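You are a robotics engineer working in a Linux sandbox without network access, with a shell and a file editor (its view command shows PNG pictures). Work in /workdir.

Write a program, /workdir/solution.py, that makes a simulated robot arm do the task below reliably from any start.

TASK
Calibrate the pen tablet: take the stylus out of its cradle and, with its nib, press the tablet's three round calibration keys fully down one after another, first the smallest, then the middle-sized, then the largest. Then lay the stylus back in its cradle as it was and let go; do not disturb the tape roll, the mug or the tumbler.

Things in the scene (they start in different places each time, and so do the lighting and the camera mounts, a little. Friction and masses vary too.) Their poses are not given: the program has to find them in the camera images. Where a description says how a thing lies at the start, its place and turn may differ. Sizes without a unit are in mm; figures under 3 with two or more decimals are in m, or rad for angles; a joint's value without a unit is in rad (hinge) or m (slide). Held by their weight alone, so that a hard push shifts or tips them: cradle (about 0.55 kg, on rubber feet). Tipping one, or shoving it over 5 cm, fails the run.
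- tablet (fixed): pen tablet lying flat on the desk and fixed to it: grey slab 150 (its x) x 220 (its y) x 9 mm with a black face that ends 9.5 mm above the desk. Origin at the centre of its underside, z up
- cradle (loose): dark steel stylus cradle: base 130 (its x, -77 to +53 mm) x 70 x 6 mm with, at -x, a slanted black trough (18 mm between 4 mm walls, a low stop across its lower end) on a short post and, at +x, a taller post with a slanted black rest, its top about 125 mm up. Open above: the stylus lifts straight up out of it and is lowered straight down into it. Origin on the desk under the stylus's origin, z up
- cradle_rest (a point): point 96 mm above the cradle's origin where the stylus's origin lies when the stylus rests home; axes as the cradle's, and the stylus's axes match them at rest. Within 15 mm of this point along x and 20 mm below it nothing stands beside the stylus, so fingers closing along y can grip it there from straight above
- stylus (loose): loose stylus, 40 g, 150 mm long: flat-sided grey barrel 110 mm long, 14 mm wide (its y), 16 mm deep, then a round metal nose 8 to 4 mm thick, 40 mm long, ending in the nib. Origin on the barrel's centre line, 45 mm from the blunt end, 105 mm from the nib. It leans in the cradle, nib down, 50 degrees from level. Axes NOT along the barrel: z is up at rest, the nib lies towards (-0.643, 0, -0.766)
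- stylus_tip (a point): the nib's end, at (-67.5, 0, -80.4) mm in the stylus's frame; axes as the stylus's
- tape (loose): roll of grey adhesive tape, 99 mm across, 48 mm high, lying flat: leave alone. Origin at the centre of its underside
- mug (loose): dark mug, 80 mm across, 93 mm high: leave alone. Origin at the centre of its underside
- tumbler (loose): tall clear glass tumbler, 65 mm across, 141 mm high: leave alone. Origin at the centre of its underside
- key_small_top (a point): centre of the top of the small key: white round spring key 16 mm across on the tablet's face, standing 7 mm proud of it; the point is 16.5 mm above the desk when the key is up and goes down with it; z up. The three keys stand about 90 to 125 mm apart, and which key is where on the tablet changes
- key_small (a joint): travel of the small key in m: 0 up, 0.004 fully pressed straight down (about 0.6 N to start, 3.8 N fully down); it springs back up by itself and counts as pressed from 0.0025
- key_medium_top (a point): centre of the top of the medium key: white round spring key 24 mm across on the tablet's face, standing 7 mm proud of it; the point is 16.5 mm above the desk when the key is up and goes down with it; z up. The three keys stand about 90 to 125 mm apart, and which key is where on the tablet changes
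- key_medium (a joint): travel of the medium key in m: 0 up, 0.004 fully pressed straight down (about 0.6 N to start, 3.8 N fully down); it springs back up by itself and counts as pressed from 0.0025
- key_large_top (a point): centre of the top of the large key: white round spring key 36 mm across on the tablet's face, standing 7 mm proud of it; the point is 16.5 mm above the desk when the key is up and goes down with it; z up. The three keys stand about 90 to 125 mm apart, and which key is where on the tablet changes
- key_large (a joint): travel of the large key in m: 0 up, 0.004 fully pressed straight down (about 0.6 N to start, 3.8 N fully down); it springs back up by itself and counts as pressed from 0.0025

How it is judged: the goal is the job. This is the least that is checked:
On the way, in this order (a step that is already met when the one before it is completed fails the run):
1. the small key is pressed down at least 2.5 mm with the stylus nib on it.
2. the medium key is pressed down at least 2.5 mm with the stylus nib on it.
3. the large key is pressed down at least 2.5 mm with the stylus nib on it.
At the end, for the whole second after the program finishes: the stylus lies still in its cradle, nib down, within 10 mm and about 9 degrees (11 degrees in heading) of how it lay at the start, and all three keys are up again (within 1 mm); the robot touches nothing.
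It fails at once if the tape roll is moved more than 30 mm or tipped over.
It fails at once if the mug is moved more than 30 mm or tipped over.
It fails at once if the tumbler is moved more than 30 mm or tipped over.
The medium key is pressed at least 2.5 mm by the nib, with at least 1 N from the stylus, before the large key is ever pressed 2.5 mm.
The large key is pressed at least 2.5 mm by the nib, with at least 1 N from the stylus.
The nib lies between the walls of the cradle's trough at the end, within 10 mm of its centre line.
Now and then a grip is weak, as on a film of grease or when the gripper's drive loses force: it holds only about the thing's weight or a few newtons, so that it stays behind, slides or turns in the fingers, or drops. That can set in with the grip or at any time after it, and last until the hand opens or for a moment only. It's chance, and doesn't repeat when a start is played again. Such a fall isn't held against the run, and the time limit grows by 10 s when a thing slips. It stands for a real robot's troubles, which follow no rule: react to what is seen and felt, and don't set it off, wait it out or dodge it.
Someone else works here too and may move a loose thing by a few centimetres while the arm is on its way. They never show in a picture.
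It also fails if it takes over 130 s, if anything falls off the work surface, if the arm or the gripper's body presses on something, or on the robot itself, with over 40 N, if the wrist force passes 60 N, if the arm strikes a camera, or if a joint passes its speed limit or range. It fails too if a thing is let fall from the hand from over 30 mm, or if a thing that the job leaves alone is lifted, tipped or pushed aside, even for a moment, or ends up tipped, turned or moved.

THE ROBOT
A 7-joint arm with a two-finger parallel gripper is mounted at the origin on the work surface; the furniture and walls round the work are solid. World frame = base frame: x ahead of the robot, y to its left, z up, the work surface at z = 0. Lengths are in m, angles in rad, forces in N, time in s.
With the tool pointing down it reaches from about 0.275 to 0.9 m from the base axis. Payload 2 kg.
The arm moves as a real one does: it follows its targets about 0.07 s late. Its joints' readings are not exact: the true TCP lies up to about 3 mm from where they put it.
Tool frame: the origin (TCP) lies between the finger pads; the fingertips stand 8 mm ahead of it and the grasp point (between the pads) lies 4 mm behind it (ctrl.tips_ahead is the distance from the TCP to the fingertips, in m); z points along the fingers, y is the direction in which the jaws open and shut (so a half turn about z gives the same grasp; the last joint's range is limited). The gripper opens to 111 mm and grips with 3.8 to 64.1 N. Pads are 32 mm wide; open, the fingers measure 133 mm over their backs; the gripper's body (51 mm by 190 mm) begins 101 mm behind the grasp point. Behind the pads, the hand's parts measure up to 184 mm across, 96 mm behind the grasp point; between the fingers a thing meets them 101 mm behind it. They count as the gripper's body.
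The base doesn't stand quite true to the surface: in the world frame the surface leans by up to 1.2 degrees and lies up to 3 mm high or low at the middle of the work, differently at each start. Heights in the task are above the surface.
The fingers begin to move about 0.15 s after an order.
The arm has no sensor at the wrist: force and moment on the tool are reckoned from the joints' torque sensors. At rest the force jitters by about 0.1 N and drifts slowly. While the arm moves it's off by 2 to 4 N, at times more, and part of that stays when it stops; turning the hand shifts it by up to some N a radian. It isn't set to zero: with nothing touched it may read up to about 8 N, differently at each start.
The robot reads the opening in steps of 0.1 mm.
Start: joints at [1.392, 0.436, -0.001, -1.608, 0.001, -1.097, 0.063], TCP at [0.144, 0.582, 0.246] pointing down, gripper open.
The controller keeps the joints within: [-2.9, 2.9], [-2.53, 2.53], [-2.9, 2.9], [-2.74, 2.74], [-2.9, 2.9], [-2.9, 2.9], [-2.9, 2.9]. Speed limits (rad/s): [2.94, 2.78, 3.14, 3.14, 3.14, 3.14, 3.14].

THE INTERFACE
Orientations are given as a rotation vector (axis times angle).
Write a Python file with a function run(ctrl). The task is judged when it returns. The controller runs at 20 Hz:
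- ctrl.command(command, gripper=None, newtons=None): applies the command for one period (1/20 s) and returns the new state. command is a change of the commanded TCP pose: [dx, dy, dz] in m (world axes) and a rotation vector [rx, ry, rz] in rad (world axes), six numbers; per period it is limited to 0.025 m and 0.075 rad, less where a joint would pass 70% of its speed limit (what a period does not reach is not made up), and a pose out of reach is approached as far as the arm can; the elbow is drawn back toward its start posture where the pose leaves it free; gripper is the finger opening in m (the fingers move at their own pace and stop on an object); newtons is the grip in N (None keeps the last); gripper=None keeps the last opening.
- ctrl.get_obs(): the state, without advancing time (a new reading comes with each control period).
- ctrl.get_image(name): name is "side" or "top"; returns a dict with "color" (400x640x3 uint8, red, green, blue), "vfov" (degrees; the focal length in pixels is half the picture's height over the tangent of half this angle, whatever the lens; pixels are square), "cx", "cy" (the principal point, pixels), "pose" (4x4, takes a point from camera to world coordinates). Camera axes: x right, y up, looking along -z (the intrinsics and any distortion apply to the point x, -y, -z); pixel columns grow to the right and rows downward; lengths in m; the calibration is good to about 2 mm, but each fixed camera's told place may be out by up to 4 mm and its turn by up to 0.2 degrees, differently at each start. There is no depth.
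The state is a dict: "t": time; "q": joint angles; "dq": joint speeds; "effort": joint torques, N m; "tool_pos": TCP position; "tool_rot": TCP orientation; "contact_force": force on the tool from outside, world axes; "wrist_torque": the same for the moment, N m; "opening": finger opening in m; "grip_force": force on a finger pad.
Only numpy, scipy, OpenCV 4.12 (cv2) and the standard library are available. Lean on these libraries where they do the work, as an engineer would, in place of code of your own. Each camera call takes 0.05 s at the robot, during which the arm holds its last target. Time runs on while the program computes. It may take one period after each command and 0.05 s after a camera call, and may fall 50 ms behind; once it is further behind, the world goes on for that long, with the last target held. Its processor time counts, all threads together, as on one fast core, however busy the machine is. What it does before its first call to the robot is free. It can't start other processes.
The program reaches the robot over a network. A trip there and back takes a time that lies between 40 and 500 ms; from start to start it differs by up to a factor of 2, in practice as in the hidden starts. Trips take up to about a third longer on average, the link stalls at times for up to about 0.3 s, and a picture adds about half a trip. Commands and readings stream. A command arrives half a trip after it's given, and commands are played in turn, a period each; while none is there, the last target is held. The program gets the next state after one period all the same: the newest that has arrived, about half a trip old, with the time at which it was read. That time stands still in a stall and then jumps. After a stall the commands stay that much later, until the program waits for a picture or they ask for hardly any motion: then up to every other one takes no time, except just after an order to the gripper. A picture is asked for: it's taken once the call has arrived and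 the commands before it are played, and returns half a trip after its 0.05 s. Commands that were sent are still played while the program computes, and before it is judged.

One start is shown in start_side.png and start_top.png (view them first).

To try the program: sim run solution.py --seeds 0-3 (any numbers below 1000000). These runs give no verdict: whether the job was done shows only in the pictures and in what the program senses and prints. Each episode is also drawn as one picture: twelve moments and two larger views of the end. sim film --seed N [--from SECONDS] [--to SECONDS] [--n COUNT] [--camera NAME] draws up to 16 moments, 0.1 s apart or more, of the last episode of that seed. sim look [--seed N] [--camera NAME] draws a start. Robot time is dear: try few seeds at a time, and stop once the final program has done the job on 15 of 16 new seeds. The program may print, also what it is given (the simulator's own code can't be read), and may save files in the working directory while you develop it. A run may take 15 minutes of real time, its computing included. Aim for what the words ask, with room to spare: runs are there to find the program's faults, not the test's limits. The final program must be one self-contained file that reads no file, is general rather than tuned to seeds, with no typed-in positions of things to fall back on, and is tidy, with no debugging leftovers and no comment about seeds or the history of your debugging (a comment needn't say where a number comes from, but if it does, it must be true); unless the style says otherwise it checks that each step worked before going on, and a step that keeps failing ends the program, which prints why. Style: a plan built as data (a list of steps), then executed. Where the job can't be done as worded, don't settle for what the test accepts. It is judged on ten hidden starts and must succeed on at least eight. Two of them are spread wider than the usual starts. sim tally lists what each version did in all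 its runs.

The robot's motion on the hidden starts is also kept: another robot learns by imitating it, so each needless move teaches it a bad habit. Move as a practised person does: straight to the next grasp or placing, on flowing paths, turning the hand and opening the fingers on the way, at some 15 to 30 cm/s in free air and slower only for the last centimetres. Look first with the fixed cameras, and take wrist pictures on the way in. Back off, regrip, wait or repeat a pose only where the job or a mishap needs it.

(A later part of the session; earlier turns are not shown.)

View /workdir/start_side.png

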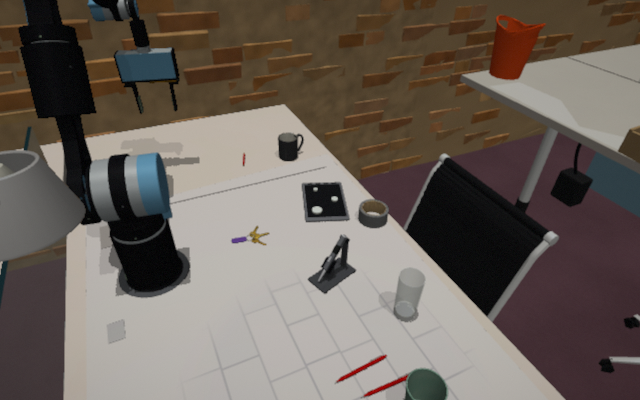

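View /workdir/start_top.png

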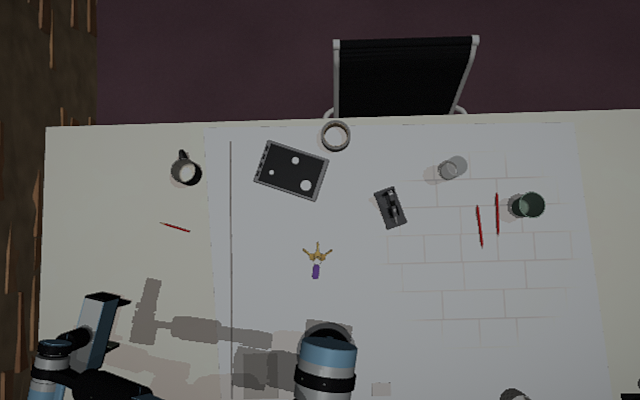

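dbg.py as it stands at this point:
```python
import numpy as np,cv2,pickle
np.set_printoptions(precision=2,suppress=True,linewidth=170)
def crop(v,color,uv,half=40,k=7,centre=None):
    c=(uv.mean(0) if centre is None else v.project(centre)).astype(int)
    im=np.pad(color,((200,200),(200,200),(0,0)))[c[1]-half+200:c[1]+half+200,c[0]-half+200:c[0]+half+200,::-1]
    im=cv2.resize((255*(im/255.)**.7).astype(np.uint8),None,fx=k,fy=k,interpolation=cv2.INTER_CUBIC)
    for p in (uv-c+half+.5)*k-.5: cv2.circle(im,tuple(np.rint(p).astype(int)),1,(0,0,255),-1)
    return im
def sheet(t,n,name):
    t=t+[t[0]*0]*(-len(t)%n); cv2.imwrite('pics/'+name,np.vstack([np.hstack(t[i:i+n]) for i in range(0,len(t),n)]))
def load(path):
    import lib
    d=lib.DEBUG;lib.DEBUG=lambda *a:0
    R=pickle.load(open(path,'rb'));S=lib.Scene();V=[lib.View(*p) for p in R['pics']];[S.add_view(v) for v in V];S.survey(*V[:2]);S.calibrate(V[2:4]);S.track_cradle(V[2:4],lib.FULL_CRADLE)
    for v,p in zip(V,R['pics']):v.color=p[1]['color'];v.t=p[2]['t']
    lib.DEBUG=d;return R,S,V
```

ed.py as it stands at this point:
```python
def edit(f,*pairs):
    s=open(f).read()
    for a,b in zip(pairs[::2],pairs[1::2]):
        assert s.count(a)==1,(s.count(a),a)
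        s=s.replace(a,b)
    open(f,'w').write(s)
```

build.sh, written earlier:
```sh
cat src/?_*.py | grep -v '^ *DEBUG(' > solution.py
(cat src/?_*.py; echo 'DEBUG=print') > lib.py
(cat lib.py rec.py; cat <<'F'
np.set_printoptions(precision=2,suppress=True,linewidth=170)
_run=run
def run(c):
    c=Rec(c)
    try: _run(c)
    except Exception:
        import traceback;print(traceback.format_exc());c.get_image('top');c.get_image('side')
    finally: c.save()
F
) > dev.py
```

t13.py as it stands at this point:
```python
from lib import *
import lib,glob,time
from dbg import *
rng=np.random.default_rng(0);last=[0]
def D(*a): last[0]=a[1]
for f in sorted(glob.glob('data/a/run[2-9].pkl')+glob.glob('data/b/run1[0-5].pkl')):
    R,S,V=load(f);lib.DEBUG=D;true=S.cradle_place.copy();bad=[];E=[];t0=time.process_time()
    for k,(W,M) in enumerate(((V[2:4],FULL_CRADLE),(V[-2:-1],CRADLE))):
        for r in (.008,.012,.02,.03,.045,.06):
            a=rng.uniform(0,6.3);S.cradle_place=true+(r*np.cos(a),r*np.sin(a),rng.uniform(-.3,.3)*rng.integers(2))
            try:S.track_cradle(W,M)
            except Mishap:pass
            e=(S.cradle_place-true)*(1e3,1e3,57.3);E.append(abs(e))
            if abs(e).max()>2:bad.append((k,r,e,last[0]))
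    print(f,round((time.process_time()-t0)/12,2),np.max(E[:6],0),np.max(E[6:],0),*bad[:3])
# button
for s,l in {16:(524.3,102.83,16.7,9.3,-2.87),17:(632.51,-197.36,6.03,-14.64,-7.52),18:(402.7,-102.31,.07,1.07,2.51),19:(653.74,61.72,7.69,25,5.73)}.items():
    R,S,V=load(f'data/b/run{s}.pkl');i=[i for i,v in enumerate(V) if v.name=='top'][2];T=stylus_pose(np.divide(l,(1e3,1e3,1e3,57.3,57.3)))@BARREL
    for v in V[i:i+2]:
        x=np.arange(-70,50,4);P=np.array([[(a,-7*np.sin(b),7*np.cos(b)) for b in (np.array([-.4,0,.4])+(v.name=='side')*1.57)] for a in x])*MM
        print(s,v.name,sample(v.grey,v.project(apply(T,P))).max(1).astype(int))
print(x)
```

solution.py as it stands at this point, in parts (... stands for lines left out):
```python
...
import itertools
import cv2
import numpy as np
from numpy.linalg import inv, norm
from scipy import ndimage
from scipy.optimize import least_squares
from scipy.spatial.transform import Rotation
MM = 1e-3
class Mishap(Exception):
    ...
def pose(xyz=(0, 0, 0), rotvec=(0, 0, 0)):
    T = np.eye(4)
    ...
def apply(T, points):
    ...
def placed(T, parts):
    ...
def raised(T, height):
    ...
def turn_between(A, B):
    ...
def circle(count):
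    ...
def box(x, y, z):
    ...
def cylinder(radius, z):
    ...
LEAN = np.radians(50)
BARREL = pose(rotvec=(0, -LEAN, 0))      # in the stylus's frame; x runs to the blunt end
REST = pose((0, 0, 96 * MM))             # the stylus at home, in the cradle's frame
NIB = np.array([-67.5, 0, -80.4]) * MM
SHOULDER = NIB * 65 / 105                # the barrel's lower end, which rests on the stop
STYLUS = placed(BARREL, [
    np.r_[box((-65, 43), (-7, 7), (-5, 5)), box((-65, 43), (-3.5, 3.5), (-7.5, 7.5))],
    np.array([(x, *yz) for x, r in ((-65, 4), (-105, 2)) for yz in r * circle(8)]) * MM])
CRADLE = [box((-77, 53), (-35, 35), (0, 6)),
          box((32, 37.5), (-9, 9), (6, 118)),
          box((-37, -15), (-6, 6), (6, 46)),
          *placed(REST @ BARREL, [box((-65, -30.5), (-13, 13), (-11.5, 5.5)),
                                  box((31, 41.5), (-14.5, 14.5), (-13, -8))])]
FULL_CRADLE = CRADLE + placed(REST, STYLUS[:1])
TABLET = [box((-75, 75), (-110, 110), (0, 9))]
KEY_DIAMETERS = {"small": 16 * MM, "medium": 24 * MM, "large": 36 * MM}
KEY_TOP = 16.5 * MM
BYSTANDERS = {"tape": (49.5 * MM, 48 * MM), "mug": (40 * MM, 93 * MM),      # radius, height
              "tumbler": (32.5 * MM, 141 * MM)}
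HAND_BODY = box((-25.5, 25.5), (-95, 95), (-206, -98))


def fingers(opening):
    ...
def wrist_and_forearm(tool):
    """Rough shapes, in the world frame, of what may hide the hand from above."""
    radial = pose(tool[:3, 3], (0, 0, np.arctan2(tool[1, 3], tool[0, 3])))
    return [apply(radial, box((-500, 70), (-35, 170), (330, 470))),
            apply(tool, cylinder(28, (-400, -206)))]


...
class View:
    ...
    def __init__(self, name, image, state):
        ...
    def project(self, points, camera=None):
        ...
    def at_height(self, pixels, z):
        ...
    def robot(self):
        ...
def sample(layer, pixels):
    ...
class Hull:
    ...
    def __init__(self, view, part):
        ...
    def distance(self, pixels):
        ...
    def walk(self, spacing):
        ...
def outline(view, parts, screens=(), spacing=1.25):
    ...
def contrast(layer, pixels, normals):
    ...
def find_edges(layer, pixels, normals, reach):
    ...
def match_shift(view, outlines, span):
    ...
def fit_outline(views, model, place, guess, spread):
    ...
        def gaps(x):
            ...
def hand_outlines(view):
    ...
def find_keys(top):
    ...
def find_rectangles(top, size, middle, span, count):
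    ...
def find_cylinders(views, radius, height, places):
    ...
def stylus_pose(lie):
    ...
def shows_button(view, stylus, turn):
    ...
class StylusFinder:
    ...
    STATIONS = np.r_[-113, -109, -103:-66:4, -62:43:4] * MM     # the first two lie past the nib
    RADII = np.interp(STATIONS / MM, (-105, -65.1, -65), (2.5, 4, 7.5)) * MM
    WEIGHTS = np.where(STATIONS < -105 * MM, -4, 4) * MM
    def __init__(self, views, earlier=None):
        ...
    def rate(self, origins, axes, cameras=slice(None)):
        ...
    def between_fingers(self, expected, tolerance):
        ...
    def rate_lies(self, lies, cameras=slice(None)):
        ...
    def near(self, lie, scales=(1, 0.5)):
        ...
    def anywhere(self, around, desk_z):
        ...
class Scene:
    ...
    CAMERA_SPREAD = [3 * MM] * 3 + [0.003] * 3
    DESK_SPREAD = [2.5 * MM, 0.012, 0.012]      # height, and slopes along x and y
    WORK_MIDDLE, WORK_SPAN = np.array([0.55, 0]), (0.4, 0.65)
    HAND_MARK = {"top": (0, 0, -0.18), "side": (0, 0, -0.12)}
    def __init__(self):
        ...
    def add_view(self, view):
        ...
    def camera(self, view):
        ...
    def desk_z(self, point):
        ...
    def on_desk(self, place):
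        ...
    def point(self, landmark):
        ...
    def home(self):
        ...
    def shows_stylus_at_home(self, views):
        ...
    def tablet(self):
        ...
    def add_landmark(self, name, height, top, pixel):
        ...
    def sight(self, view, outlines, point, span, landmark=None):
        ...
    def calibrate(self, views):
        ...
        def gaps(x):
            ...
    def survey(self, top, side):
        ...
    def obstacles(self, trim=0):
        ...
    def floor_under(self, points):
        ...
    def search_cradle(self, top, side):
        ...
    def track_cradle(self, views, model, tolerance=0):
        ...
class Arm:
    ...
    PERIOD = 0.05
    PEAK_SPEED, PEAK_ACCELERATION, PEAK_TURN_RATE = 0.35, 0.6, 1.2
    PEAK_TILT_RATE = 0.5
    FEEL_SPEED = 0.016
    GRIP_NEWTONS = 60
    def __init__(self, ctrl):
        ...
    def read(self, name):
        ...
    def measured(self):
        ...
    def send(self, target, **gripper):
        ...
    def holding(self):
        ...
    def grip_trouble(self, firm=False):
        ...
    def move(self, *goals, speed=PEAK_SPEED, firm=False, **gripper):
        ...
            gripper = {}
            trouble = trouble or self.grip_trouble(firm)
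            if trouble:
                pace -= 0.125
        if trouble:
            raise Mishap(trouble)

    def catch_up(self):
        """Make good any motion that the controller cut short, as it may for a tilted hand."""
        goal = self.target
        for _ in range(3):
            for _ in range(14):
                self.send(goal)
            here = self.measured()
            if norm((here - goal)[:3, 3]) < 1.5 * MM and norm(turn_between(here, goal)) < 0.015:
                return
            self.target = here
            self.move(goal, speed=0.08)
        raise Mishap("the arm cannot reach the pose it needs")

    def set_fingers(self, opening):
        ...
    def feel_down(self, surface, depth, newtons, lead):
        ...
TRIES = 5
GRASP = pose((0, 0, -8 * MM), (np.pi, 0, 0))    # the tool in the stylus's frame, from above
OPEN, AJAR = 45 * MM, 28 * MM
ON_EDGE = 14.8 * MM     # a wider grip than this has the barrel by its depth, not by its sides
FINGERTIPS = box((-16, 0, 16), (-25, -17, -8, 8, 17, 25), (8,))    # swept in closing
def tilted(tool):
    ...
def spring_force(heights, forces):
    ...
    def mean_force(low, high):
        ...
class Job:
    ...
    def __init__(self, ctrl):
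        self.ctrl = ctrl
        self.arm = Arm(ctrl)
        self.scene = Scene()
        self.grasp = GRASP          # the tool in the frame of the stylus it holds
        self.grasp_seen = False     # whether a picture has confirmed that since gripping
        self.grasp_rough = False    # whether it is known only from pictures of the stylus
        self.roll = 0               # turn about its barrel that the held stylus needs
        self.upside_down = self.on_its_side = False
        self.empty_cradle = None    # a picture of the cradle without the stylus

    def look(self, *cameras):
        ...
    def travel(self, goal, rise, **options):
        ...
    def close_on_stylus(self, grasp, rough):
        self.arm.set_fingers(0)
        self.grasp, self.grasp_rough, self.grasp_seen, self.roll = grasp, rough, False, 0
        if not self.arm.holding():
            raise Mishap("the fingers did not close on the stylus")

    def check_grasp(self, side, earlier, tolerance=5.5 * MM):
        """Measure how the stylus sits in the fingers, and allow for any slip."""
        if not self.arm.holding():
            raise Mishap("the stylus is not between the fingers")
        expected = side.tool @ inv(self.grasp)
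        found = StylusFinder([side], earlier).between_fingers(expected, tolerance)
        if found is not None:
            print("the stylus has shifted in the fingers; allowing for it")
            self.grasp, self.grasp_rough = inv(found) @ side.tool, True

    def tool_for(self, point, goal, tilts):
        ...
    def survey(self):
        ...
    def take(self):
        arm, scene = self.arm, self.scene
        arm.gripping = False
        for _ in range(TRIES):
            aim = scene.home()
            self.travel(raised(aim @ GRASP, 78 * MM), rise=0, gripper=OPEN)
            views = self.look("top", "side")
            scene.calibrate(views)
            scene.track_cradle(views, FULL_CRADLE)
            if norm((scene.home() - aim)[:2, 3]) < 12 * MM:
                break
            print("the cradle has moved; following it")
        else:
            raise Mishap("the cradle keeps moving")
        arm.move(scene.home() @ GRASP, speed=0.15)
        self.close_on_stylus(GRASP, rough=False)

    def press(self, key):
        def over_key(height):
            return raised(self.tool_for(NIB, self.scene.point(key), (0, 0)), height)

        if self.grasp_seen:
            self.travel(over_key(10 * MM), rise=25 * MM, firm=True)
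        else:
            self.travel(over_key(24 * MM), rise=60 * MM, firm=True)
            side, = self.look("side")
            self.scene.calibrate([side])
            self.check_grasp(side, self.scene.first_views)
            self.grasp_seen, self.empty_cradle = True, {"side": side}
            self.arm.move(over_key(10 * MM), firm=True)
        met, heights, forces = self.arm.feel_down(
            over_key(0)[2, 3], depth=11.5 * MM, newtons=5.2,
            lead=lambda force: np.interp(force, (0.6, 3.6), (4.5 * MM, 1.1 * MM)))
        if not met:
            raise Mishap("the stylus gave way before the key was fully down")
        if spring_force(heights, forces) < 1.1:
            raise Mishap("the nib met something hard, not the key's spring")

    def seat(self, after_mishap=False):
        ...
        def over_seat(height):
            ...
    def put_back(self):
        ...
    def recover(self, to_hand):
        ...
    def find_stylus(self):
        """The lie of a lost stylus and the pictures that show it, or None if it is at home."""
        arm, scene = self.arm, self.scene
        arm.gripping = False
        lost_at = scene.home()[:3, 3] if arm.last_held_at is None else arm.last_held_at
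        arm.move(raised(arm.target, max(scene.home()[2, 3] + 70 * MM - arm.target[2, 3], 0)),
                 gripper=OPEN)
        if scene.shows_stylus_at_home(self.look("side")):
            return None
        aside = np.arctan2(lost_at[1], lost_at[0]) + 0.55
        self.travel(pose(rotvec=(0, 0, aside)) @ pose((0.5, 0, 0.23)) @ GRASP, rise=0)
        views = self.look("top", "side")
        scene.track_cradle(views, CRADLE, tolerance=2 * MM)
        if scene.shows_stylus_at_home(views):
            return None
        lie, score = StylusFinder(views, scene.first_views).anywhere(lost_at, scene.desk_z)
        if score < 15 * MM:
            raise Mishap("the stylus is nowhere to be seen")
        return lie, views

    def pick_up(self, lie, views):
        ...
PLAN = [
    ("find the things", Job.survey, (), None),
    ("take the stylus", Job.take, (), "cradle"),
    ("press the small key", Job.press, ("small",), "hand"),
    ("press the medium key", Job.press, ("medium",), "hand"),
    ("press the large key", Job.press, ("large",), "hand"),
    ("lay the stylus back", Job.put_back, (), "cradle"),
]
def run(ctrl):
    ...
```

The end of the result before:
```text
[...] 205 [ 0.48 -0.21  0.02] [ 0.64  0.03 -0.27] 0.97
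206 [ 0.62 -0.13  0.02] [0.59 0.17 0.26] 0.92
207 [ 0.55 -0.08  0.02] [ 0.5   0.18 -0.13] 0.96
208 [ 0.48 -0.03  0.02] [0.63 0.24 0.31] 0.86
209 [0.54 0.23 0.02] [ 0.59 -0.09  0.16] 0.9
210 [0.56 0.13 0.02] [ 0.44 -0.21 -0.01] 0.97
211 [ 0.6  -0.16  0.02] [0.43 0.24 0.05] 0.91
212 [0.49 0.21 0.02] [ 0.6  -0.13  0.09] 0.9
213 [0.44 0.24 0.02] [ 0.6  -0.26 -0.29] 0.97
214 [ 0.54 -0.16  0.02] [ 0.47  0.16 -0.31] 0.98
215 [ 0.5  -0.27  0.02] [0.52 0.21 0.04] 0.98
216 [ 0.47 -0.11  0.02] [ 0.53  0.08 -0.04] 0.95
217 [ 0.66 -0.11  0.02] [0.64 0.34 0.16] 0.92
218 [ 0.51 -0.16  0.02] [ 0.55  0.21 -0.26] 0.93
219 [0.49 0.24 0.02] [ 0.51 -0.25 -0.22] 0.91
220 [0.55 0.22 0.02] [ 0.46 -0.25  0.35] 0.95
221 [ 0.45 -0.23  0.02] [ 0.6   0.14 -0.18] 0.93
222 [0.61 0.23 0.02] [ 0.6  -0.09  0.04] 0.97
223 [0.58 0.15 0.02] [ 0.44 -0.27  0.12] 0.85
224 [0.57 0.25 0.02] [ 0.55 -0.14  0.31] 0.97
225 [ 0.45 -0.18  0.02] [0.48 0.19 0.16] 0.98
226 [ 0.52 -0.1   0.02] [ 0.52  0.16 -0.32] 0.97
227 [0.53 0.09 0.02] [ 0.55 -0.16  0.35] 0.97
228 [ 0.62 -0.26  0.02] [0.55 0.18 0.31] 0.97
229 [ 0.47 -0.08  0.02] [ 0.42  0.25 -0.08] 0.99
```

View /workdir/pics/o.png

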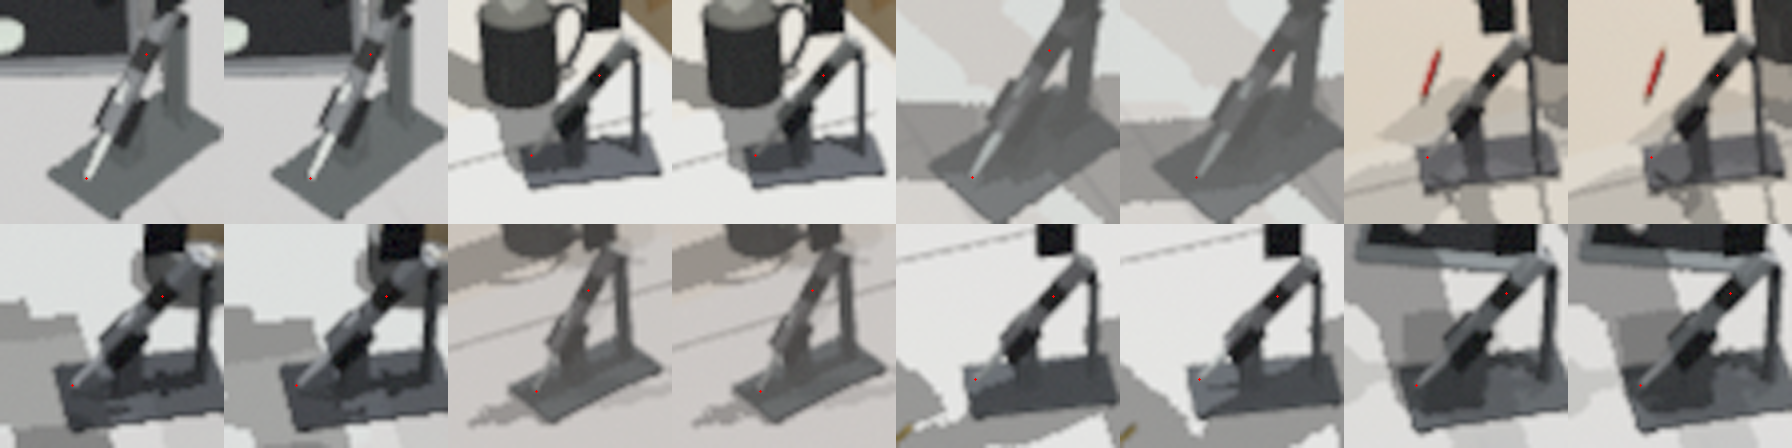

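```bash
cd /workdir; mkdir -p data/d; cp data/run2?.pkl data/d; cat > t15.py <<'E'
from lib import *
from dbg import *
import lib
touch={20:-.3,21:-7.4,22:-3.5,23:-4.9,24:-3.3,25:-7.1,26:-2.5}
u=[]
for s in touch:
    R,S,V=load(f'data/d/run{s}.pkl');h=S.home()[:3,3];c=S.point('cradle');k=S.point('small');S.calibrate(V[4:5])
    print(s,'err',round(touch[s]+4.5,1),'dkey',(S.point('small')-k)*1e3,'dcradle',(S.point('cradle')-c)*1e3,h,k)
    print('   cams',S.values['top']*1e3,S.values['side']*1e3)
    print('   hand',*[(v.name[0],*np.round([*m[0],m[1]],2).tolist()) for v in V for m in [match_shift(v,hand_outlines(v),4)]])
    for v in V[2:5]:
      if s in(20,21,25):
        P=np.concatenate([x[1] for x in hand_outlines(v)]+[outline(v,placed(v.tool@inv(GRASP),STYLUS),v.robot())[0]]*(v is V[4]))
        u.append(crop(v,v.color,v.project(P),half=55,k=5))
sheet(u,3,'o.png')
E
python3 t15.py
```

View /workdir/pics/o.png

```text
20 err 4.2 dkey [ 0.09 -0.02  0.11] dcradle [ 0.1  -0.02  0.08] [ 0.48 -0.13  0.1 ] [0.52 0.06 0.01]
   cams [-2.28  0.72 -0.35  1.48  2.75  0.83] [ 1.28 -0.49  1.54  2.8   1.17 -0.05]
   hand ('t', 0.07, -0.43, 0.93) ('s', 0.43, 0.04, 0.88) ('t', 0.11, 0.06, 0.9) ('s', -0.04, -0.2, 0.77) ('s', -0.07, 0.05, 0.94) ('s', -0.11, -0.03, 0.86) ('s', 0.03, -0.42, 0.79)
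21 err -2.9 dkey [ 0.73 -0.14  0.94] dcradle [ 0.58 -0.17  0.9 ] [0.62 0.25 0.09] [ 0.5  -0.    0.02]
   cams [ 0.93 -1.31 -0.75 -1.   -1.38  1.35] [ 3.72  2.04  1.52  1.82 -0.82  2.11]
   hand ('t', -0.47, -0.34, 0.87) ('s', 0.74, 0.16, 0.91) ('t', 0.06, 0.01, 0.79) ('s', 0.11, -0.4, 0.74) ('s', -0.3, 0.31, 0.77) ('s', 0.12, -0.78, 0.76) ('s', 0.45, -0.52, 0.73)
22 err 1.0 dkey [-0.22  0.08  0.06] dcradle [-0.1   0.12 -0.03] [ 0.54 -0.3   0.1 ] [0.51 0.29 0.01]
   cams [-0.37  0.26  1.7  -0.11 -0.03  1.67] [ 1.42 -0.86  0.72  0.42 -0.68  0.83]
   hand ('t', 0.42, -0.07, 0.98) ('s', 0.33, -0.44, 0.92) ('t', 0.0, 0.0, 0.0) ('s', -0.15, -0.03, 0.88) ('s', 0.12, 0.01, 0.83) ('s', -0.25, -0.13, 0.83) ('s', 0.08, -0.31, 0.85)
23 err -0.4 dkey [0.33 0.09 0.58] dcradle [ 0.24 -0.03  0.41] [0.43 0.31 0.09] [ 0.57 -0.04  0.02]
   cams [-0.89  0.3   0.49 -0.7   2.13  2.13] [ 1.26 -0.23  0.33 -0.01 -1.85  1.94]
   hand ('t', -0.28, -0.76, 0.99) ('s', 0.5, 0.28, 0.86) ('t', 0.11, 0.28, 0.9) ('s', 0.13, -0.34, 0.76) ('s', -0.04, 0.13, 0.9) ('s', 0.13, 0.1, 0.7) ('s', 0.32, -0.45, 0.73)
24 err 1.2 dkey [-0.1  -0.07  0.61] dcradle [-0.03  0.08  0.3 ] [ 0.57 -0.17  0.09] [0.58 0.31 0.02]
   cams [ 1.32  1.76  2.22  2.32 -2.32  1.31] [ 1.72 -0.12  1.43  3.08  0.44 -0.93]
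   hand ('t', 0.17, -0.3, 0.97) ('s', 0.48, 0.4, 0.87) ('t', 0.07, 0.14, 0.95) ('s', -0.15, -0.17, 0.8) ('s', 0.05, 0.14, 0.76) ('s', 0.0, -0.68, 0.79) ('s', 0.14, -0.32, 0.82)
25 err -2.6 dkey [ 1.29 -0.25  0.31] dcradle [ 1.05 -0.25  0.4 ] [0.5  0.2  0.09] [ 0.5  -0.11  0.02]
   cams [-1.29  0.77  2.04  3.82  1.1   3.99] [ 1.59 -1.24  1.71 -1.98 -0.62 -0.07]
   hand ('t', 0.63, -0.09, 0.93) ('s', 0.98, -0.15, 0.86) ('t', 0.06, -0.27, 0.95) ('s', 0.08, -0.35, 0.81) ('s', -0.5, 0.27, 0.87) ('s', -0.06, -0.45, 0.76) ('s', 0.18, -0.51, 0.81)
26 err 2.0 dkey [ 0.71 -0.35 -0.33] dcradle [ 0.52 -0.21 -0.25] [0.48 0.07 0.09] [ 0.54 -0.29  0.01]
   cams [-0.44  1.12  1.93  2.88 -1.19  3.65] [ 2.8  -0.15  1.03  1.48 -0.56  0.27]
   hand ('t', -0.13, -0.52, 0.99) ('s', 0.8, 0.28, 0.88) ('t', 0.22, 0.02, 0.97) ('s', -0.0, -0.24, 0.78) ('s', -0.23, 0.05, 0.79) ('s', 0.09, -0.67, 0.77) ('s', 0.15, -0.35, 0.77)
```

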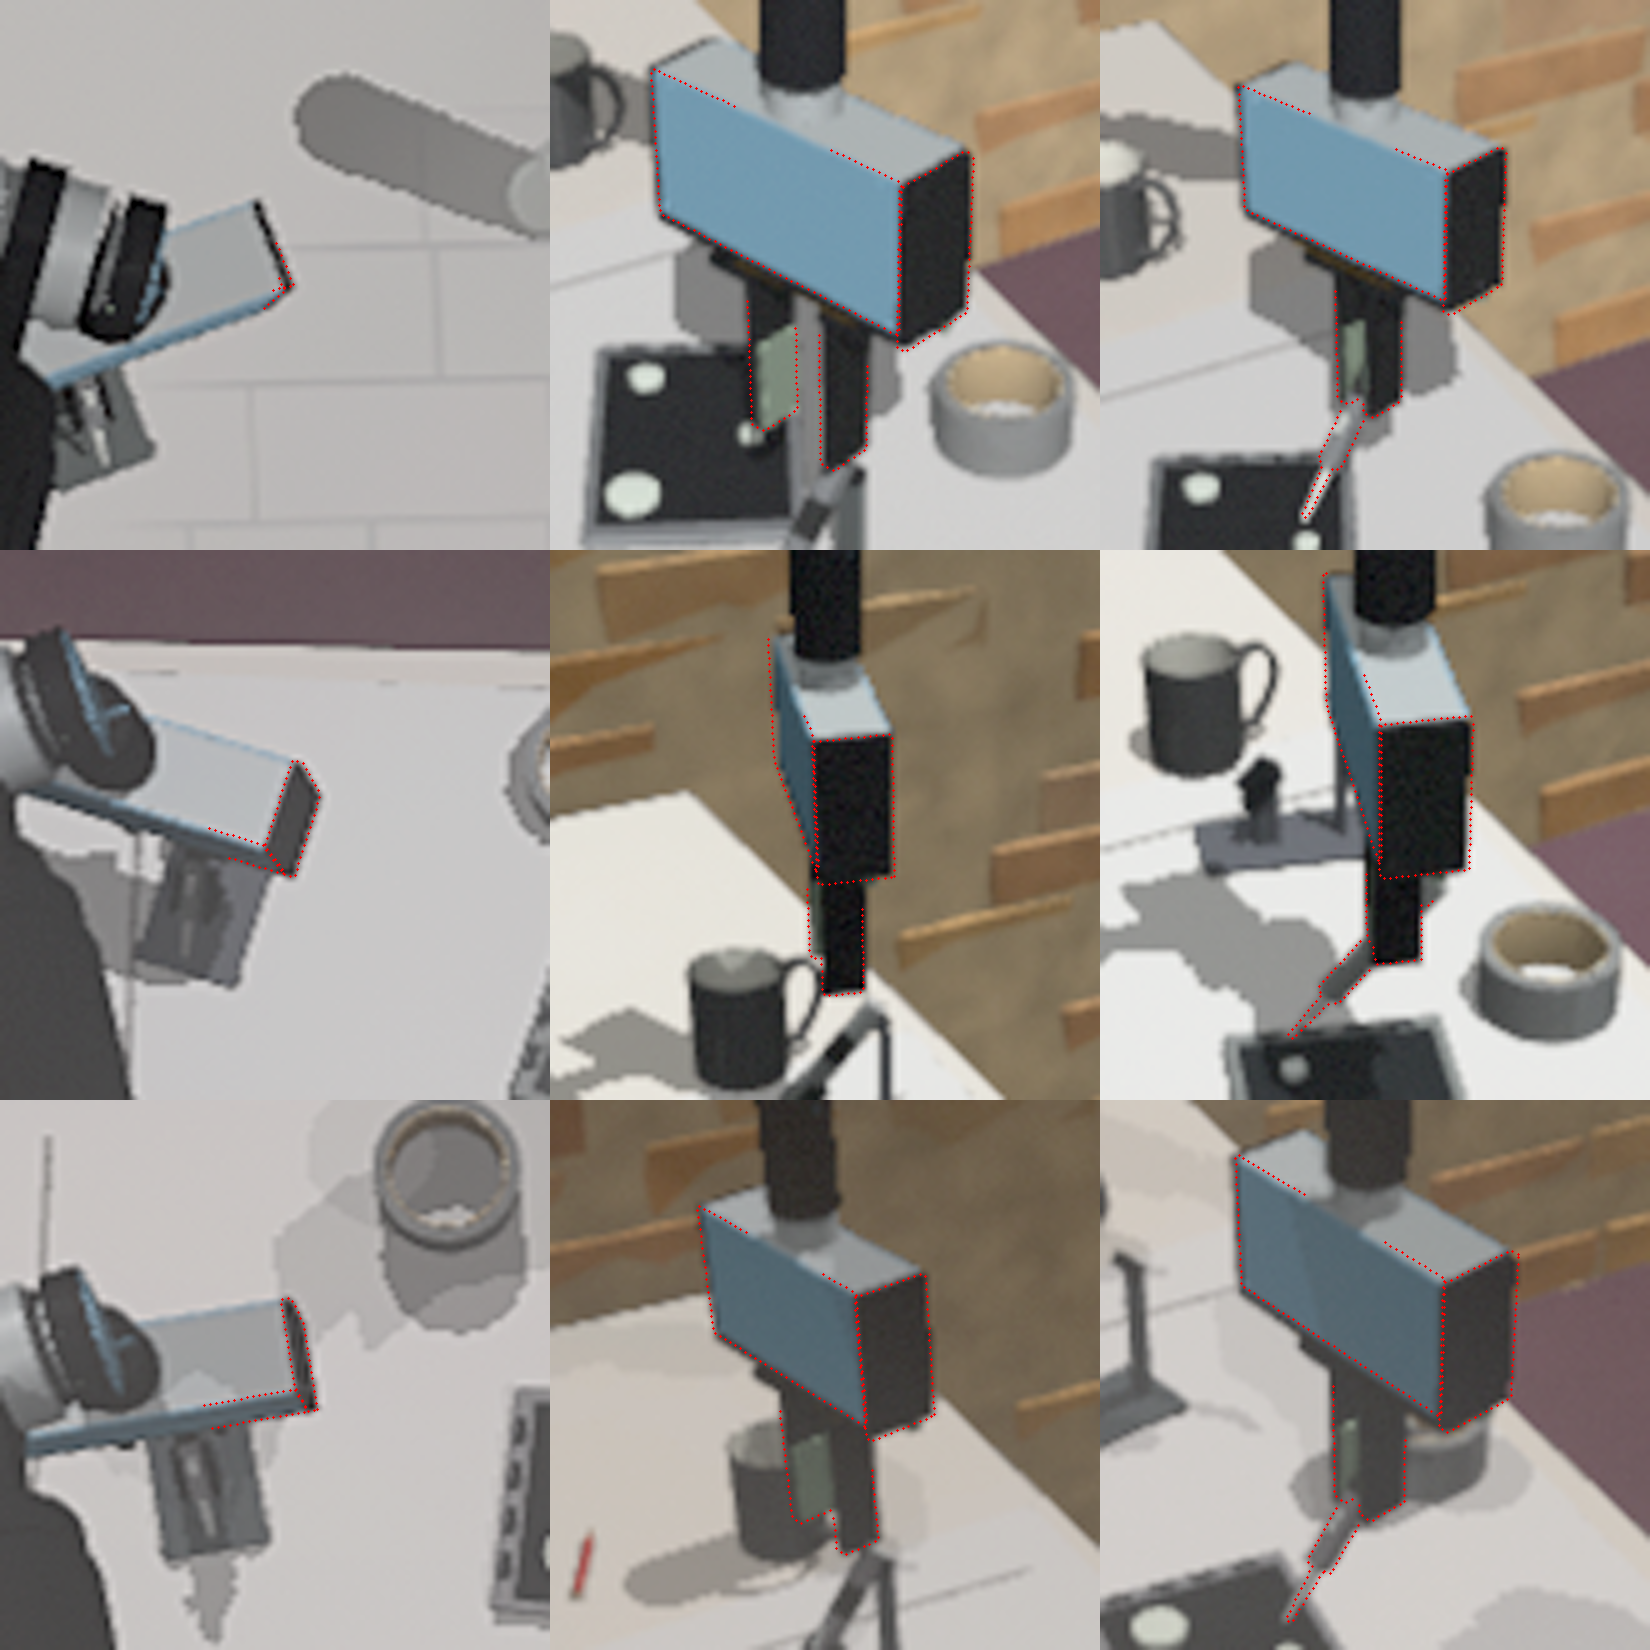

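```bash
cd /workdir; python3 - <<'E'
from ed import edit
edit('src/a_vision.py',"box((-500, 70), (-35, 170), (330, 470))),","box((-500, 55), (12, 170), (310, 430))),\n            apply(radial, box((-40, 40), (-15, 12), (320, 400))),",
"cylinder(28, (-400, -206))","cylinder(26, (-340, -206))")
edit('src/c_arm.py','''            for _ in range(14):
                self.send(goal)
''','''            self.steady(0.7)
''',"    def catch_up(",'''    def steady(self, seconds):
        """Hold the target while the arm's swing dies down."""
        for _ in range(round(seconds / self.PERIOD)):
            self.send(self.target)

    def catch_up(''')
edit('src/d_job.py','''            views = self.look("top", "side")
            scene.calibrate''','''            arm.steady(0.25)
            views = self.look("top", "side")
            scene.calibrate''',
"            self.scene.calibrate([side])\n","",
"        expected = side.tool @ inv(self.grasp)\n",'''        # The arm may still be swinging, so go by where the hand shows in this very picture.
        shift, share = match_shift(side, hand_outlines(side), 2)
        if share > 0.45:
            side.centre = side.centre + shift
        expected = side.tool @ inv(self.grasp)
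''',
"            return raised(self.tool_for(NIB, self.scene.point(key), (0, 0)), height)","            tool = self.tool_for(NIB, self.scene.point(key), tilts=(0, 0))\n            return raised(tool, self.felt_height + height)",
"self.travel(over_key(10 * MM), rise=25","self.travel(over_key(8 * MM), rise=25",
"self.arm.move(over_key(10 * MM)","self.arm.move(over_key(12 * MM)",
'''key's spring")
''','''key's spring")
        self.felt_height += heights[-1] - over_key(-KEY_TRAVEL)[2, 3]
''',
"        self.grasp, self.grasp_rough, self.grasp_seen, self.roll = grasp, rough, False, 0\n","        self.grasp, self.grasp_rough, self.grasp_seen = grasp, rough, False\n        self.roll = self.felt_height = 0\n",
"        self.roll = 0               #","        self.felt_height = 0        # how much higher than expected the nib meets the keys\n        self.roll = 0               #")
edit('src/a_vision.py',"KEY_TOP = 16.5 * MM","KEY_TOP, KEY_TRAVEL = 16.5 * MM, 4 * MM")
E
sh build.sh; cat > t16.py <<'E'
from lib import *
from dbg import *
import lib,glob
for f in sorted(glob.glob('data/b/run1[0-5].pkl')+glob.glob('data/d/*')):
    R,S,V=load(f);print(f[-6:-4],[(sum(len(x[1]) for x in hand_outlines(v)),round(float(match_shift(v,hand_outlines(v),4)[1]),2)) for v in V[:4:2]],end=' ')
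    lib.DEBUG=lambda *a:print(*a[1:],end=' ')
    for v,b in((V[-3],V[1]),(V[-2],V[-3])):
        v.centre=v.centre+match_shift(v,hand_outlines(v),2)[0];StylusFinder([v],{'side':b}).between_fingers(v.tool@inv(GRASP),1)
    print()
E
python3 t16.py; sed -n '/- the arm/,$p' solution.py; awk 'length>100' solution.py
```

```text
10 [(183, 0.97), (95, 0.94)] [ 1.38  2.23  1.66 23.78] [ 1.12  0.76  0.16 12.64] 
11 [(186, 0.98), (98, 0.92)] [ 1.77  0.37 -0.69 30.01] [ 1.84 -0.61 -1.84 39.05] 
12 [(176, 0.97), (75, 0.99)] [ 0.38 -3.06 -3.69 20.1 ] [ 4.33 -0.23 -3.2  18.73] 
13 [(188, 0.95), (82, 0.95)] [ 1.54  1.35  0.56 22.59] [ 2.44 -0.76 -2.41 18.42] 
14 [(186, 0.98), (75, 0.97)] [ 3.12  0.83 -1.05 19.05] [ 2.51 -1.77 -3.6  21.84] 
15 [(192, 0.91), (96, 0.91)] [ 4.17  1.11 -1.43 10.35] [ 0.92 -3.22 -4.23 24.63] 
20 [(181, 0.94), (67, 0.97)] [ 3.85  0.97 -1.37 24.29] [-1.78  4.81  6.62 15.24] 
21 [(184, 0.9), (97, 0.84)] [ 0.17  0.28  0.23 31.47] [ 0.22  0.18  0.08 32.58] 
22 [(181, 0.99), (61, 0.93)] [ 3.83 -0.62 -3.16 24.5 ] [ 3.48 -2.04 -4.53 31.56] 
23 [(178, 0.99), (96, 0.92)] [ 3.52  1.79 -0.19 23.66] [-0.11 -0.05  0.03 36.55] 
24 [(186, 0.97), (89, 0.94)] [-0.22 -1.02 -0.99 31.54] [ 0.65 -1.14 -1.7  36.78] 
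25 [(181, 0.96), (96, 0.96)] [ 2.37  2.07  0.84 34.89] [ 2.16  0.17 -1.18 37.91] 
26 [(185, 0.98), (88, 0.86)] [ 2.08  0.91 -0.28 28.17] [ 2.02 -1.58 -3.07 43.39] 
27 [(180, 0.99), (83, 0.98)] [ 3.61  0.65 -1.56 35.11] [ 2.08  0.34 -0.93 18.64] 
# ---------------------------------------------------------------- the arm

class Arm:
    """Smooth motion of the tool, and touch."""

    PERIOD = 0.05
    PEAK_SPEED, PEAK_ACCELERATION, PEAK_TURN_RATE = 0.35, 0.6, 1.2
    PEAK_TILT_RATE = 0.5
    FEEL_SPEED = 0.016
    GRIP_NEWTONS = 60

    def __init__(self, ctrl):
        self.ctrl = ctrl
        self.target = self.measured()
        self.gripping = False
        self.last_held_at = None

    def read(self, name):
        return self.ctrl.get_obs()[name]

    def measured(self):
        return pose(self.read("tool_pos"), self.read("tool_rot"))

    def send(self, target, **gripper):
        change = np.r_[target[:3, 3] - self.target[:3, 3], turn_between(self.target, target)]
        self.ctrl.command(change, **gripper)
        self.target = target
        if self.holding():
            self.last_held_at = self.read("tool_pos")

    def holding(self):
        return self.gripping and 11 * MM < self.read("opening") < 22 * MM

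    def grip_trouble(self, firm=False):
        """What is wrong with the grip, if anything; a weak one counts if it must be `firm`."""
        if self.gripping and not self.holding():
            return "the stylus is not between the fingers"
        if firm and self.read("grip_force") < self.GRIP_NEWTONS / 2:
            return "the grip has lost its force"
        return None

    def move(self, *goals, speed=PEAK_SPEED, firm=False, **gripper):
        """Flow through the goals on overlapping minimum-jerk legs; brake if the grip fails."""
        start = previous = self.target
        legs, end, last_duration = [], 0, 0
        for goal in goals:
            shift, turn = goal[:3, 3] - previous[:3, 3], turn_between(previous, goal)
            duration = max(1.875 * norm(shift) / speed, 1.875 * norm(turn) / self.PEAK_TURN_RATE,
                           1.875 * norm(turn[:2]) / self.PEAK_TILT_RATE,
                           np.sqrt(5.8 * norm(shift) / self.PEAK_ACCELERATION), self.PERIOD)
            begin = end - 0.42 * min(duration, last_duration)
            legs.append((begin, duration, shift, turn))
            previous, end, last_duration = goal, begin + duration, duration
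        clock, pace, trouble = 0, 1, None
        while clock < end and pace > 0:
            clock += pace * self.PERIOD
            target = start.copy()
            for begin, duration, shift, turn in legs:
                u = np.clip((clock - begin) / duration, 0, 1)
                done = u ** 3 * (10 - 15 * u + 6 * u * u)
                target[:3, :3] = pose(rotvec=done * turn)[:3, :3] @ target[:3, :3]
                target[:3, 3] += done * shift
            self.send(target, **gripper)
            gripper = {}
            trouble = trouble or self.grip_trouble(firm)
            if trouble:
                pace -= 0.125
        if trouble:
            raise Mishap(trouble)

    def steady(self, seconds):
        """Hold the target while the arm's swing dies down."""
        for _ in range(round(seconds / self.PERIOD)):
            self.send(self.target)

    def catch_up(self):
        """Make good any motion that the controller cut short, as it may for a tilted hand."""
        goal = self.target
        for _ in range(3):
            self.steady(0.7)
            here = self.measured()
            if norm((here - goal)[:3, 3]) < 1.5 * MM and norm(turn_between(here, goal)) < 0.015:
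                return
            self.target = here
            self.move(goal, speed=0.08)
        raise Mishap("the arm cannot reach the pose it needs")

    def set_fingers(self, opening):
        """Order an opening and wait until the fingers have moved and stopped."""
        before = last = self.ctrl.get_obs()
        self.send(self.target, gripper=opening, newtons=self.GRIP_NEWTONS)
        for _ in range(50):
            now = self.ctrl.get_obs()
            moved = abs(now["opening"] - before["opening"]) > 3 * MM
            still = now["t"] > last["t"] and abs(now["opening"] - last["opening"]) < 1 * MM
            if moved and still:
                break
            last = now
            self.send(self.target)
        self.gripping = opening == 0

    def feel_down(self, surface, depth, newtons, lead):
        """Sink until the force is `newtons`, at most `depth` below the TCP height `surface`.

        Readings are late, so near contact the target runs only `lead(force)` ahead of them.
        Returns whether the force was met, and the heights and forces read on the way.
        """
        heights, forces, zero, force, stalled, last_time = [], [], 0, 0, 0, None
        floor = surface - depth
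        while stalled < (6 if self.target[2, 3] < floor + 0.1 * MM else 25):
            state = self.ctrl.get_obs()
            height = state["tool_pos"][2]
            if state["t"] != last_time:
                last_time = state["t"]
                heights.append(height)
                forces.append(state["contact_force"][2])
                if height > surface + 2.5 * MM or len(forces) < 4:
                    zero = np.median(forces[-10:])
                force = np.mean(forces[-2:]) - zero
                if len(heights) > 15:
                    stalled = stalled + 1 if abs(heights[-4] - height) < 0.3 * MM else 0
                if self.target[2, 3] < floor + 0.1 * MM and height < floor + 0.7 * MM:
                    break
            if force >= newtons or self.grip_trouble():
                break
            limit = height - lead(force) - 0.1 * MM * stalled
            if force < 1.5 or height > surface + 6 * MM:
                limit = min(limit, surface)
            step = np.clip(self.target[2, 3] - max(limit, floor), 0, self.FEEL_SPEED * self.PERIOD)
            self.send(raised(self.target, -step))
        return force >= newtons, np.array(heights), np.array(forces)


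# ---------------------------------------------------------------- the job

TRIES = 5
GRASP = pose((0, 0, -8 * MM), (np.pi, 0, 0))    # the tool in the stylus's frame, from above
OPEN, AJAR = 45 * MM, 28 * MM
ON_EDGE = 14.8 * MM     # a wider grip than this has the barrel by its depth, not by its sides
FINGERTIPS = box((-16, 0, 16), (-25, -17, -8, 8, 17, 25), (8,))    # swept in closing


def tilted(tool):
    return tool[2, 2] > -np.cos(0.2)


def spring_force(heights, forces):
    """The force just before the hard stop, over that in free air: about 2.3 N on a key."""
    def mean_force(low, high):
        levels = heights[-1] + np.linspace(low, high, 6) * MM
        return np.interp(levels, np.minimum.accumulate(heights)[::-1], forces[::-1]).mean()

    return mean_force(1.2, 2.8) - mean_force(5, 8)


class Job:
    """The steps. Each checks its own result and raises Mishap if it did not work."""

    def __init__(self, ctrl):
        self.ctrl = ctrl
        self.arm = Arm(ctrl)
        self.scene = Scene()
        self.grasp = GRASP          # the tool in the frame of the stylus it holds
        self.grasp_seen = False     # whether a picture has confirmed that since gripping
        self.grasp_rough = False    # whether it is known only from pictures of the stylus
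        self.felt_height = 0        # how much higher than expected the nib meets the keys
        self.roll = 0               # turn about its barrel that the held stylus needs
        self.upside_down = self.on_its_side = False
        self.empty_cradle = None    # a picture of the cradle without the stylus

    def look(self, *cameras):
        views = [View(name, self.ctrl.get_image(name), self.ctrl.get_obs()) for name in cameras]
        for view in views:
            self.scene.add_view(view)
        return views

    def travel(self, goal, rise, **options):
        """Rise by at least `rise`, cross over whatever stands in the way, and sink to `goal`."""
        start = self.arm.target
        lowest = box((-16, 16), (-17, 17), (8,))
        if self.arm.gripping:
            lowest = np.r_[lowest, apply(inv(self.grasp), np.outer(np.linspace(-0.4, 1, 12), NIB))]
        x, y, radius, top = self.scene.obstacles().T
        level, turn = max(start[2, 3] + rise, goal[2, 3]), turn_between(start, goal)
        for done in np.linspace(0, 1, 30):
            points = lowest @ (pose(rotvec=done * turn) @ start)[:3, :3].T
            points[:, :2] += (1 - done) * start[:2, 3] + done * goal[:2, 3]
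            over = np.hypot(points[:, :1] - x, points[:, 1:2] - y) < radius + 15 * MM
            level = np.max((top - points[:, 2:] + 15 * MM)[over], initial=level)
        self.arm.move(raised(start, level - start[2, 3]), raised(goal, level - goal[2, 3]), goal,
                      **options)
        if tilted(start) or tilted(goal):
            self.arm.catch_up()

    def close_on_stylus(self, grasp, rough):
        self.arm.set_fingers(0)
        self.grasp, self.grasp_rough, self.grasp_seen = grasp, rough, False
        self.roll = self.felt_height = 0
        if not self.arm.holding():
            raise Mishap("the fingers did not close on the stylus")

    def check_grasp(self, side, earlier, tolerance=5.5 * MM):
        """Measure how the stylus sits in the fingers, and allow for any slip."""
        if not self.arm.holding():
            raise Mishap("the stylus is not between the fingers")
        # The arm may still be swinging, so go by where the hand shows in this very picture.
        shift, share = match_shift(side, hand_outlines(side), 2)
        if share > 0.45:
            side.centre = side.centre + shift
        expected = side.tool @ inv(self.grasp)
        found = StylusFinder([side], earlier).between_fingers(expected, tolerance)
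        if found is not None:
            print("the stylus has shifted in the fingers; allowing for it")
            self.grasp, self.grasp_rough = inv(found) @ side.tool, True

    def tool_for(self, point, goal, tilts):
        """The tool pose that takes a point of the stylus to `goal`, lying as it does at home.

        The hand tilts to make up for the grasp, but only within the range `tilts`.
        """
        pointing = self.grasp[:3, 2]
        tilt = np.arctan2(pointing[0], -pointing[2])
        stylus = self.scene.home() @ pose(rotvec=(0, tilt - np.clip(tilt, *tilts), 0))
        stylus = stylus @ pose(rotvec=self.roll * BARREL[:3, 0])
        stylus[:3, 3] += goal - apply(stylus, point)
        return stylus @ self.grasp

    def survey(self):
        self.scene = Scene()
        self.scene.survey(*self.look("top", "side"))

    def take(self):
        arm, scene = self.arm, self.scene
        arm.gripping = False
        for _ in range(TRIES):
            aim = scene.home()
            self.travel(raised(aim @ GRASP, 78 * MM), rise=0, gripper=OPEN)
            arm.steady(0.25)
            views = self.look("top", "side")
            scene.calibrate(views)
            scene.track_cradle(views, FULL_CRADLE)
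            if norm((scene.home() - aim)[:2, 3]) < 12 * MM:
                break
            print("the cradle has moved; following it")
        else:
            raise Mishap("the cradle keeps moving")
        arm.move(scene.home() @ GRASP, speed=0.15)
        self.close_on_stylus(GRASP, rough=False)

    def press(self, key):
        def over_key(height):
            tool = self.tool_for(NIB, self.scene.point(key), tilts=(0, 0))
            return raised(tool, self.felt_height + height)

        if self.grasp_seen:
            self.travel(over_key(8 * MM), rise=25 * MM, firm=True)
        else:
            self.travel(over_key(24 * MM), rise=60 * MM, firm=True)
            side, = self.look("side")
            self.check_grasp(side, self.scene.first_views)
            self.grasp_seen, self.empty_cradle = True, {"side": side}
            self.arm.move(over_key(12 * MM), firm=True)
        met, heights, forces = self.arm.feel_down(
            over_key(0)[2, 3], depth=11.5 * MM, newtons=5.2,
            lead=lambda force: np.interp(force, (0.6, 3.6), (4.5 * MM, 1.1 * MM)))
        if not met:
            raise Mishap("the stylus gave way before the key was fully down")
        if spring_force(heights, forces) < 1.1:
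            raise Mishap("the nib met something hard, not the key's spring")
        self.felt_height += heights[-1] - over_key(-KEY_TRAVEL)[2, 3]

    def seat(self, after_mishap=False):
        """Lower the held stylus into the cradle and open the fingers."""
        arm, scene = self.arm, self.scene

        def over_seat(height):
            # The stop is low: land a little up the trough from it, and let the barrel slide home.
            short = (6 if self.grasp_rough else 3) * MM
            goal = apply(scene.home(), SHOULDER + short * BARREL[:3, 0])
            return raised(self.tool_for(SHOULDER, goal, (-0.25, 0.75)), height)

        hand = apply(over_seat(0), box((-26, 0, 26), range(-95, 96, 19), range(-210, -99, 22)))
        if self.roll and (hand[:, 2] < scene.floor_under(hand) + 8 * MM).any():
            print("there is no room beside the cradle to turn the stylus right side up")
            self.roll = 0
        far = norm((over_seat(0) - arm.target)[:2, 3]) > 20 * MM
        self.travel(over_seat(60 * MM), rise=25 * MM if far else 0)
        for _ in range(TRIES):
            aim = scene.home()
            side, = self.look("side")
            scene.track_cradle([side], CRADLE, tolerance=3 * MM)
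            if norm((scene.home() - aim)[:2, 3]) > 3 * MM:
                print("the cradle has moved; following it")
                scene.track_cradle([side, *self.look("top")], CRADLE)
                self.empty_cradle = None
            if not self.roll:
                self.check_grasp(side, self.empty_cradle, (3 if after_mishap else 5) * MM)
            if norm((over_seat(60 * MM) - arm.target)[:3, 3]) < 12 * MM:
                break
            self.travel(over_seat(60 * MM), rise=0)
        arm.move(over_seat(60 * MM), over_seat((12 if self.grasp_rough else 9) * MM), speed=0.12)
        met, heights, _ = arm.feel_down(over_seat(1 * MM)[2, 3], depth=7 * MM, newtons=2,
                                        lead=lambda force: 2 * MM)
        if heights[-1] > over_seat(10 * MM)[2, 3]:
            raise Mishap("the stylus met something above its seat")
        self.on_its_side = arm.read("opening") > ON_EDGE and not self.roll
        if tilted(arm.target):
            arm.set_fingers(AJAR)
            arm.move(arm.target @ pose((0, 0, -50 * MM)), speed=0.12)
        else:
            arm.set_fingers(OPEN)

    def put_back(self):
        if self.arm.holding():
            self.seat()
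        self.arm.gripping = False
        self.travel(raised(self.scene.home() @ GRASP, 78 * MM), rise=0, gripper=OPEN)
        if not self.scene.shows_stylus_at_home(self.look("side")):
            raise Mishap("the stylus does not lie in its cradle")
        if self.upside_down or self.on_its_side:
            print("not as it was: since its fall the stylus lies rolled about its barrel")

    def recover(self, to_hand):
        """After a mishap, get the stylus back into its cradle, then grip it afresh if `to_hand`."""
        if not self.arm.holding():
            fallen = self.find_stylus()
            if fallen:
                self.pick_up(*fallen)
        if self.arm.holding():
            self.seat(after_mishap=True)
        if not to_hand:
            return
        tool = self.scene.home() @ GRASP
        if norm((tool - self.arm.target)[:3, 3]) < 30 * MM:
            self.arm.move(tool, speed=0.03)
            self.close_on_stylus(GRASP, rough=False)
        else:
            self.take()

    def find_stylus(self):
        """The lie of a lost stylus and the pictures that show it, or None if it is at home."""
        arm, scene = self.arm, self.scene
        arm.gripping = False
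        lost_at = scene.home()[:3, 3] if arm.last_held_at is None else arm.last_held_at
        arm.move(raised(arm.target, max(scene.home()[2, 3] + 70 * MM - arm.target[2, 3], 0)),
                 gripper=OPEN)
        if scene.shows_stylus_at_home(self.look("side")):
            return None
        aside = np.arctan2(lost_at[1], lost_at[0]) + 0.55
        self.travel(pose(rotvec=(0, 0, aside)) @ pose((0.5, 0, 0.23)) @ GRASP, rise=0)
        views = self.look("top", "side")
        scene.track_cradle(views, CRADLE, tolerance=2 * MM)
        if scene.shows_stylus_at_home(views):
            return None
        lie, score = StylusFinder(views, scene.first_views).anywhere(lost_at, scene.desk_z)
        if score < 15 * MM:
            raise Mishap("the stylus is nowhere to be seen")
        return lie, views

    def pick_up(self, lie, views):
        """Grip a fallen stylus, with the hand leaning part of the way it would at home."""
        arm, stylus = self.arm, stylus_pose(lie)
        if np.cos(lie[3] - np.arctan2(lie[1], lie[0])) < -0.85:
            raise Mishap("the stylus lies turned further round than the wrist can follow")
        top, side = views
        facing = np.sign(apply(inv(stylus), side.camera[:3, 3])[1])
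        button_up = shows_button(top, stylus, 0)
        button_side = facing if shows_button(side, stylus, -1.3 * facing) else -facing
        # It rests on something, which tells its height better than the cameras do.
        spine = apply(stylus @ BARREL, np.outer(StylusFinder.STATIONS[2:], (1, 0, 0)))
        gap = (spine[:, 2] - StylusFinder.RADII[2:] - self.scene.floor_under(spine)).min()
        if abs(gap) < 8 * MM:
            stylus = raised(stylus, -0.7 * gap)
        lean = pose(rotvec=(0, np.clip(LEAN - lie[4], 0, 0.22), 0))
        options = []
        for along in (-9 * MM, -13 * MM, -4 * MM):
            tool = pose(apply(stylus @ BARREL, (along, 0, 0)), (0, 0, lie[3])) @ lean @ GRASP
            tips = apply(tool, FINGERTIPS)
            lift = max((self.scene.floor_under(tips) - tips[:, 2]).max() + 2 * MM, 0)
            options.append((lift + abs(along + 9 * MM) / 10, raised(tool, lift)))
        lift, tool = min(options, key=lambda option: option[0])
        if lift > 25 * MM:
            raise Mishap("there is no room for the fingers beside the stylus")
        self.travel(raised(tool, 10 * MM), rise=0, gripper=AJAR)
        touched, _, _ = arm.feel_down(tool[2, 3], depth=0, newtons=4, lead=lambda force: 1 * MM)
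        if touched:
            arm.move(raised(arm.target, arm.read("tool_pos")[2] + 1.5 * MM - arm.target[2, 3]))
        self.close_on_stylus(inv(stylus) @ arm.target, rough=True)
        if arm.read("opening") > ON_EDGE:
            self.roll = 1.25 * button_side      # most of a quarter turn; it topples the rest
        self.upside_down = not (self.roll or button_up)


# Each step: what it is called, what does it, its arguments, and where the stylus has to be
# brought before the step is tried again.
PLAN = [
    ("find the things", Job.survey, (), None),
    ("take the stylus", Job.take, (), "cradle"),
    ("press the small key", Job.press, ("small",), "hand"),
    ("press the medium key", Job.press, ("medium",), "hand"),
    ("press the large key", Job.press, ("large",), "hand"),
    ("lay the stylus back", Job.put_back, (), "cradle"),
]


def run(ctrl):
    job = Job(ctrl)
    for name, step, arguments, stylus_to in PLAN:
        for attempt in range(TRIES):
            try:
                if attempt and stylus_to:
                    job.recover(to_hand=stylus_to == "hand")
                step(job, *arguments)
                break
            except Mishap as mishap:
                print(f"{name}: {mishap}")
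        else:
            print(f"stopped: could not {name} in {TRIES} tries")
            return
    print("done")
```

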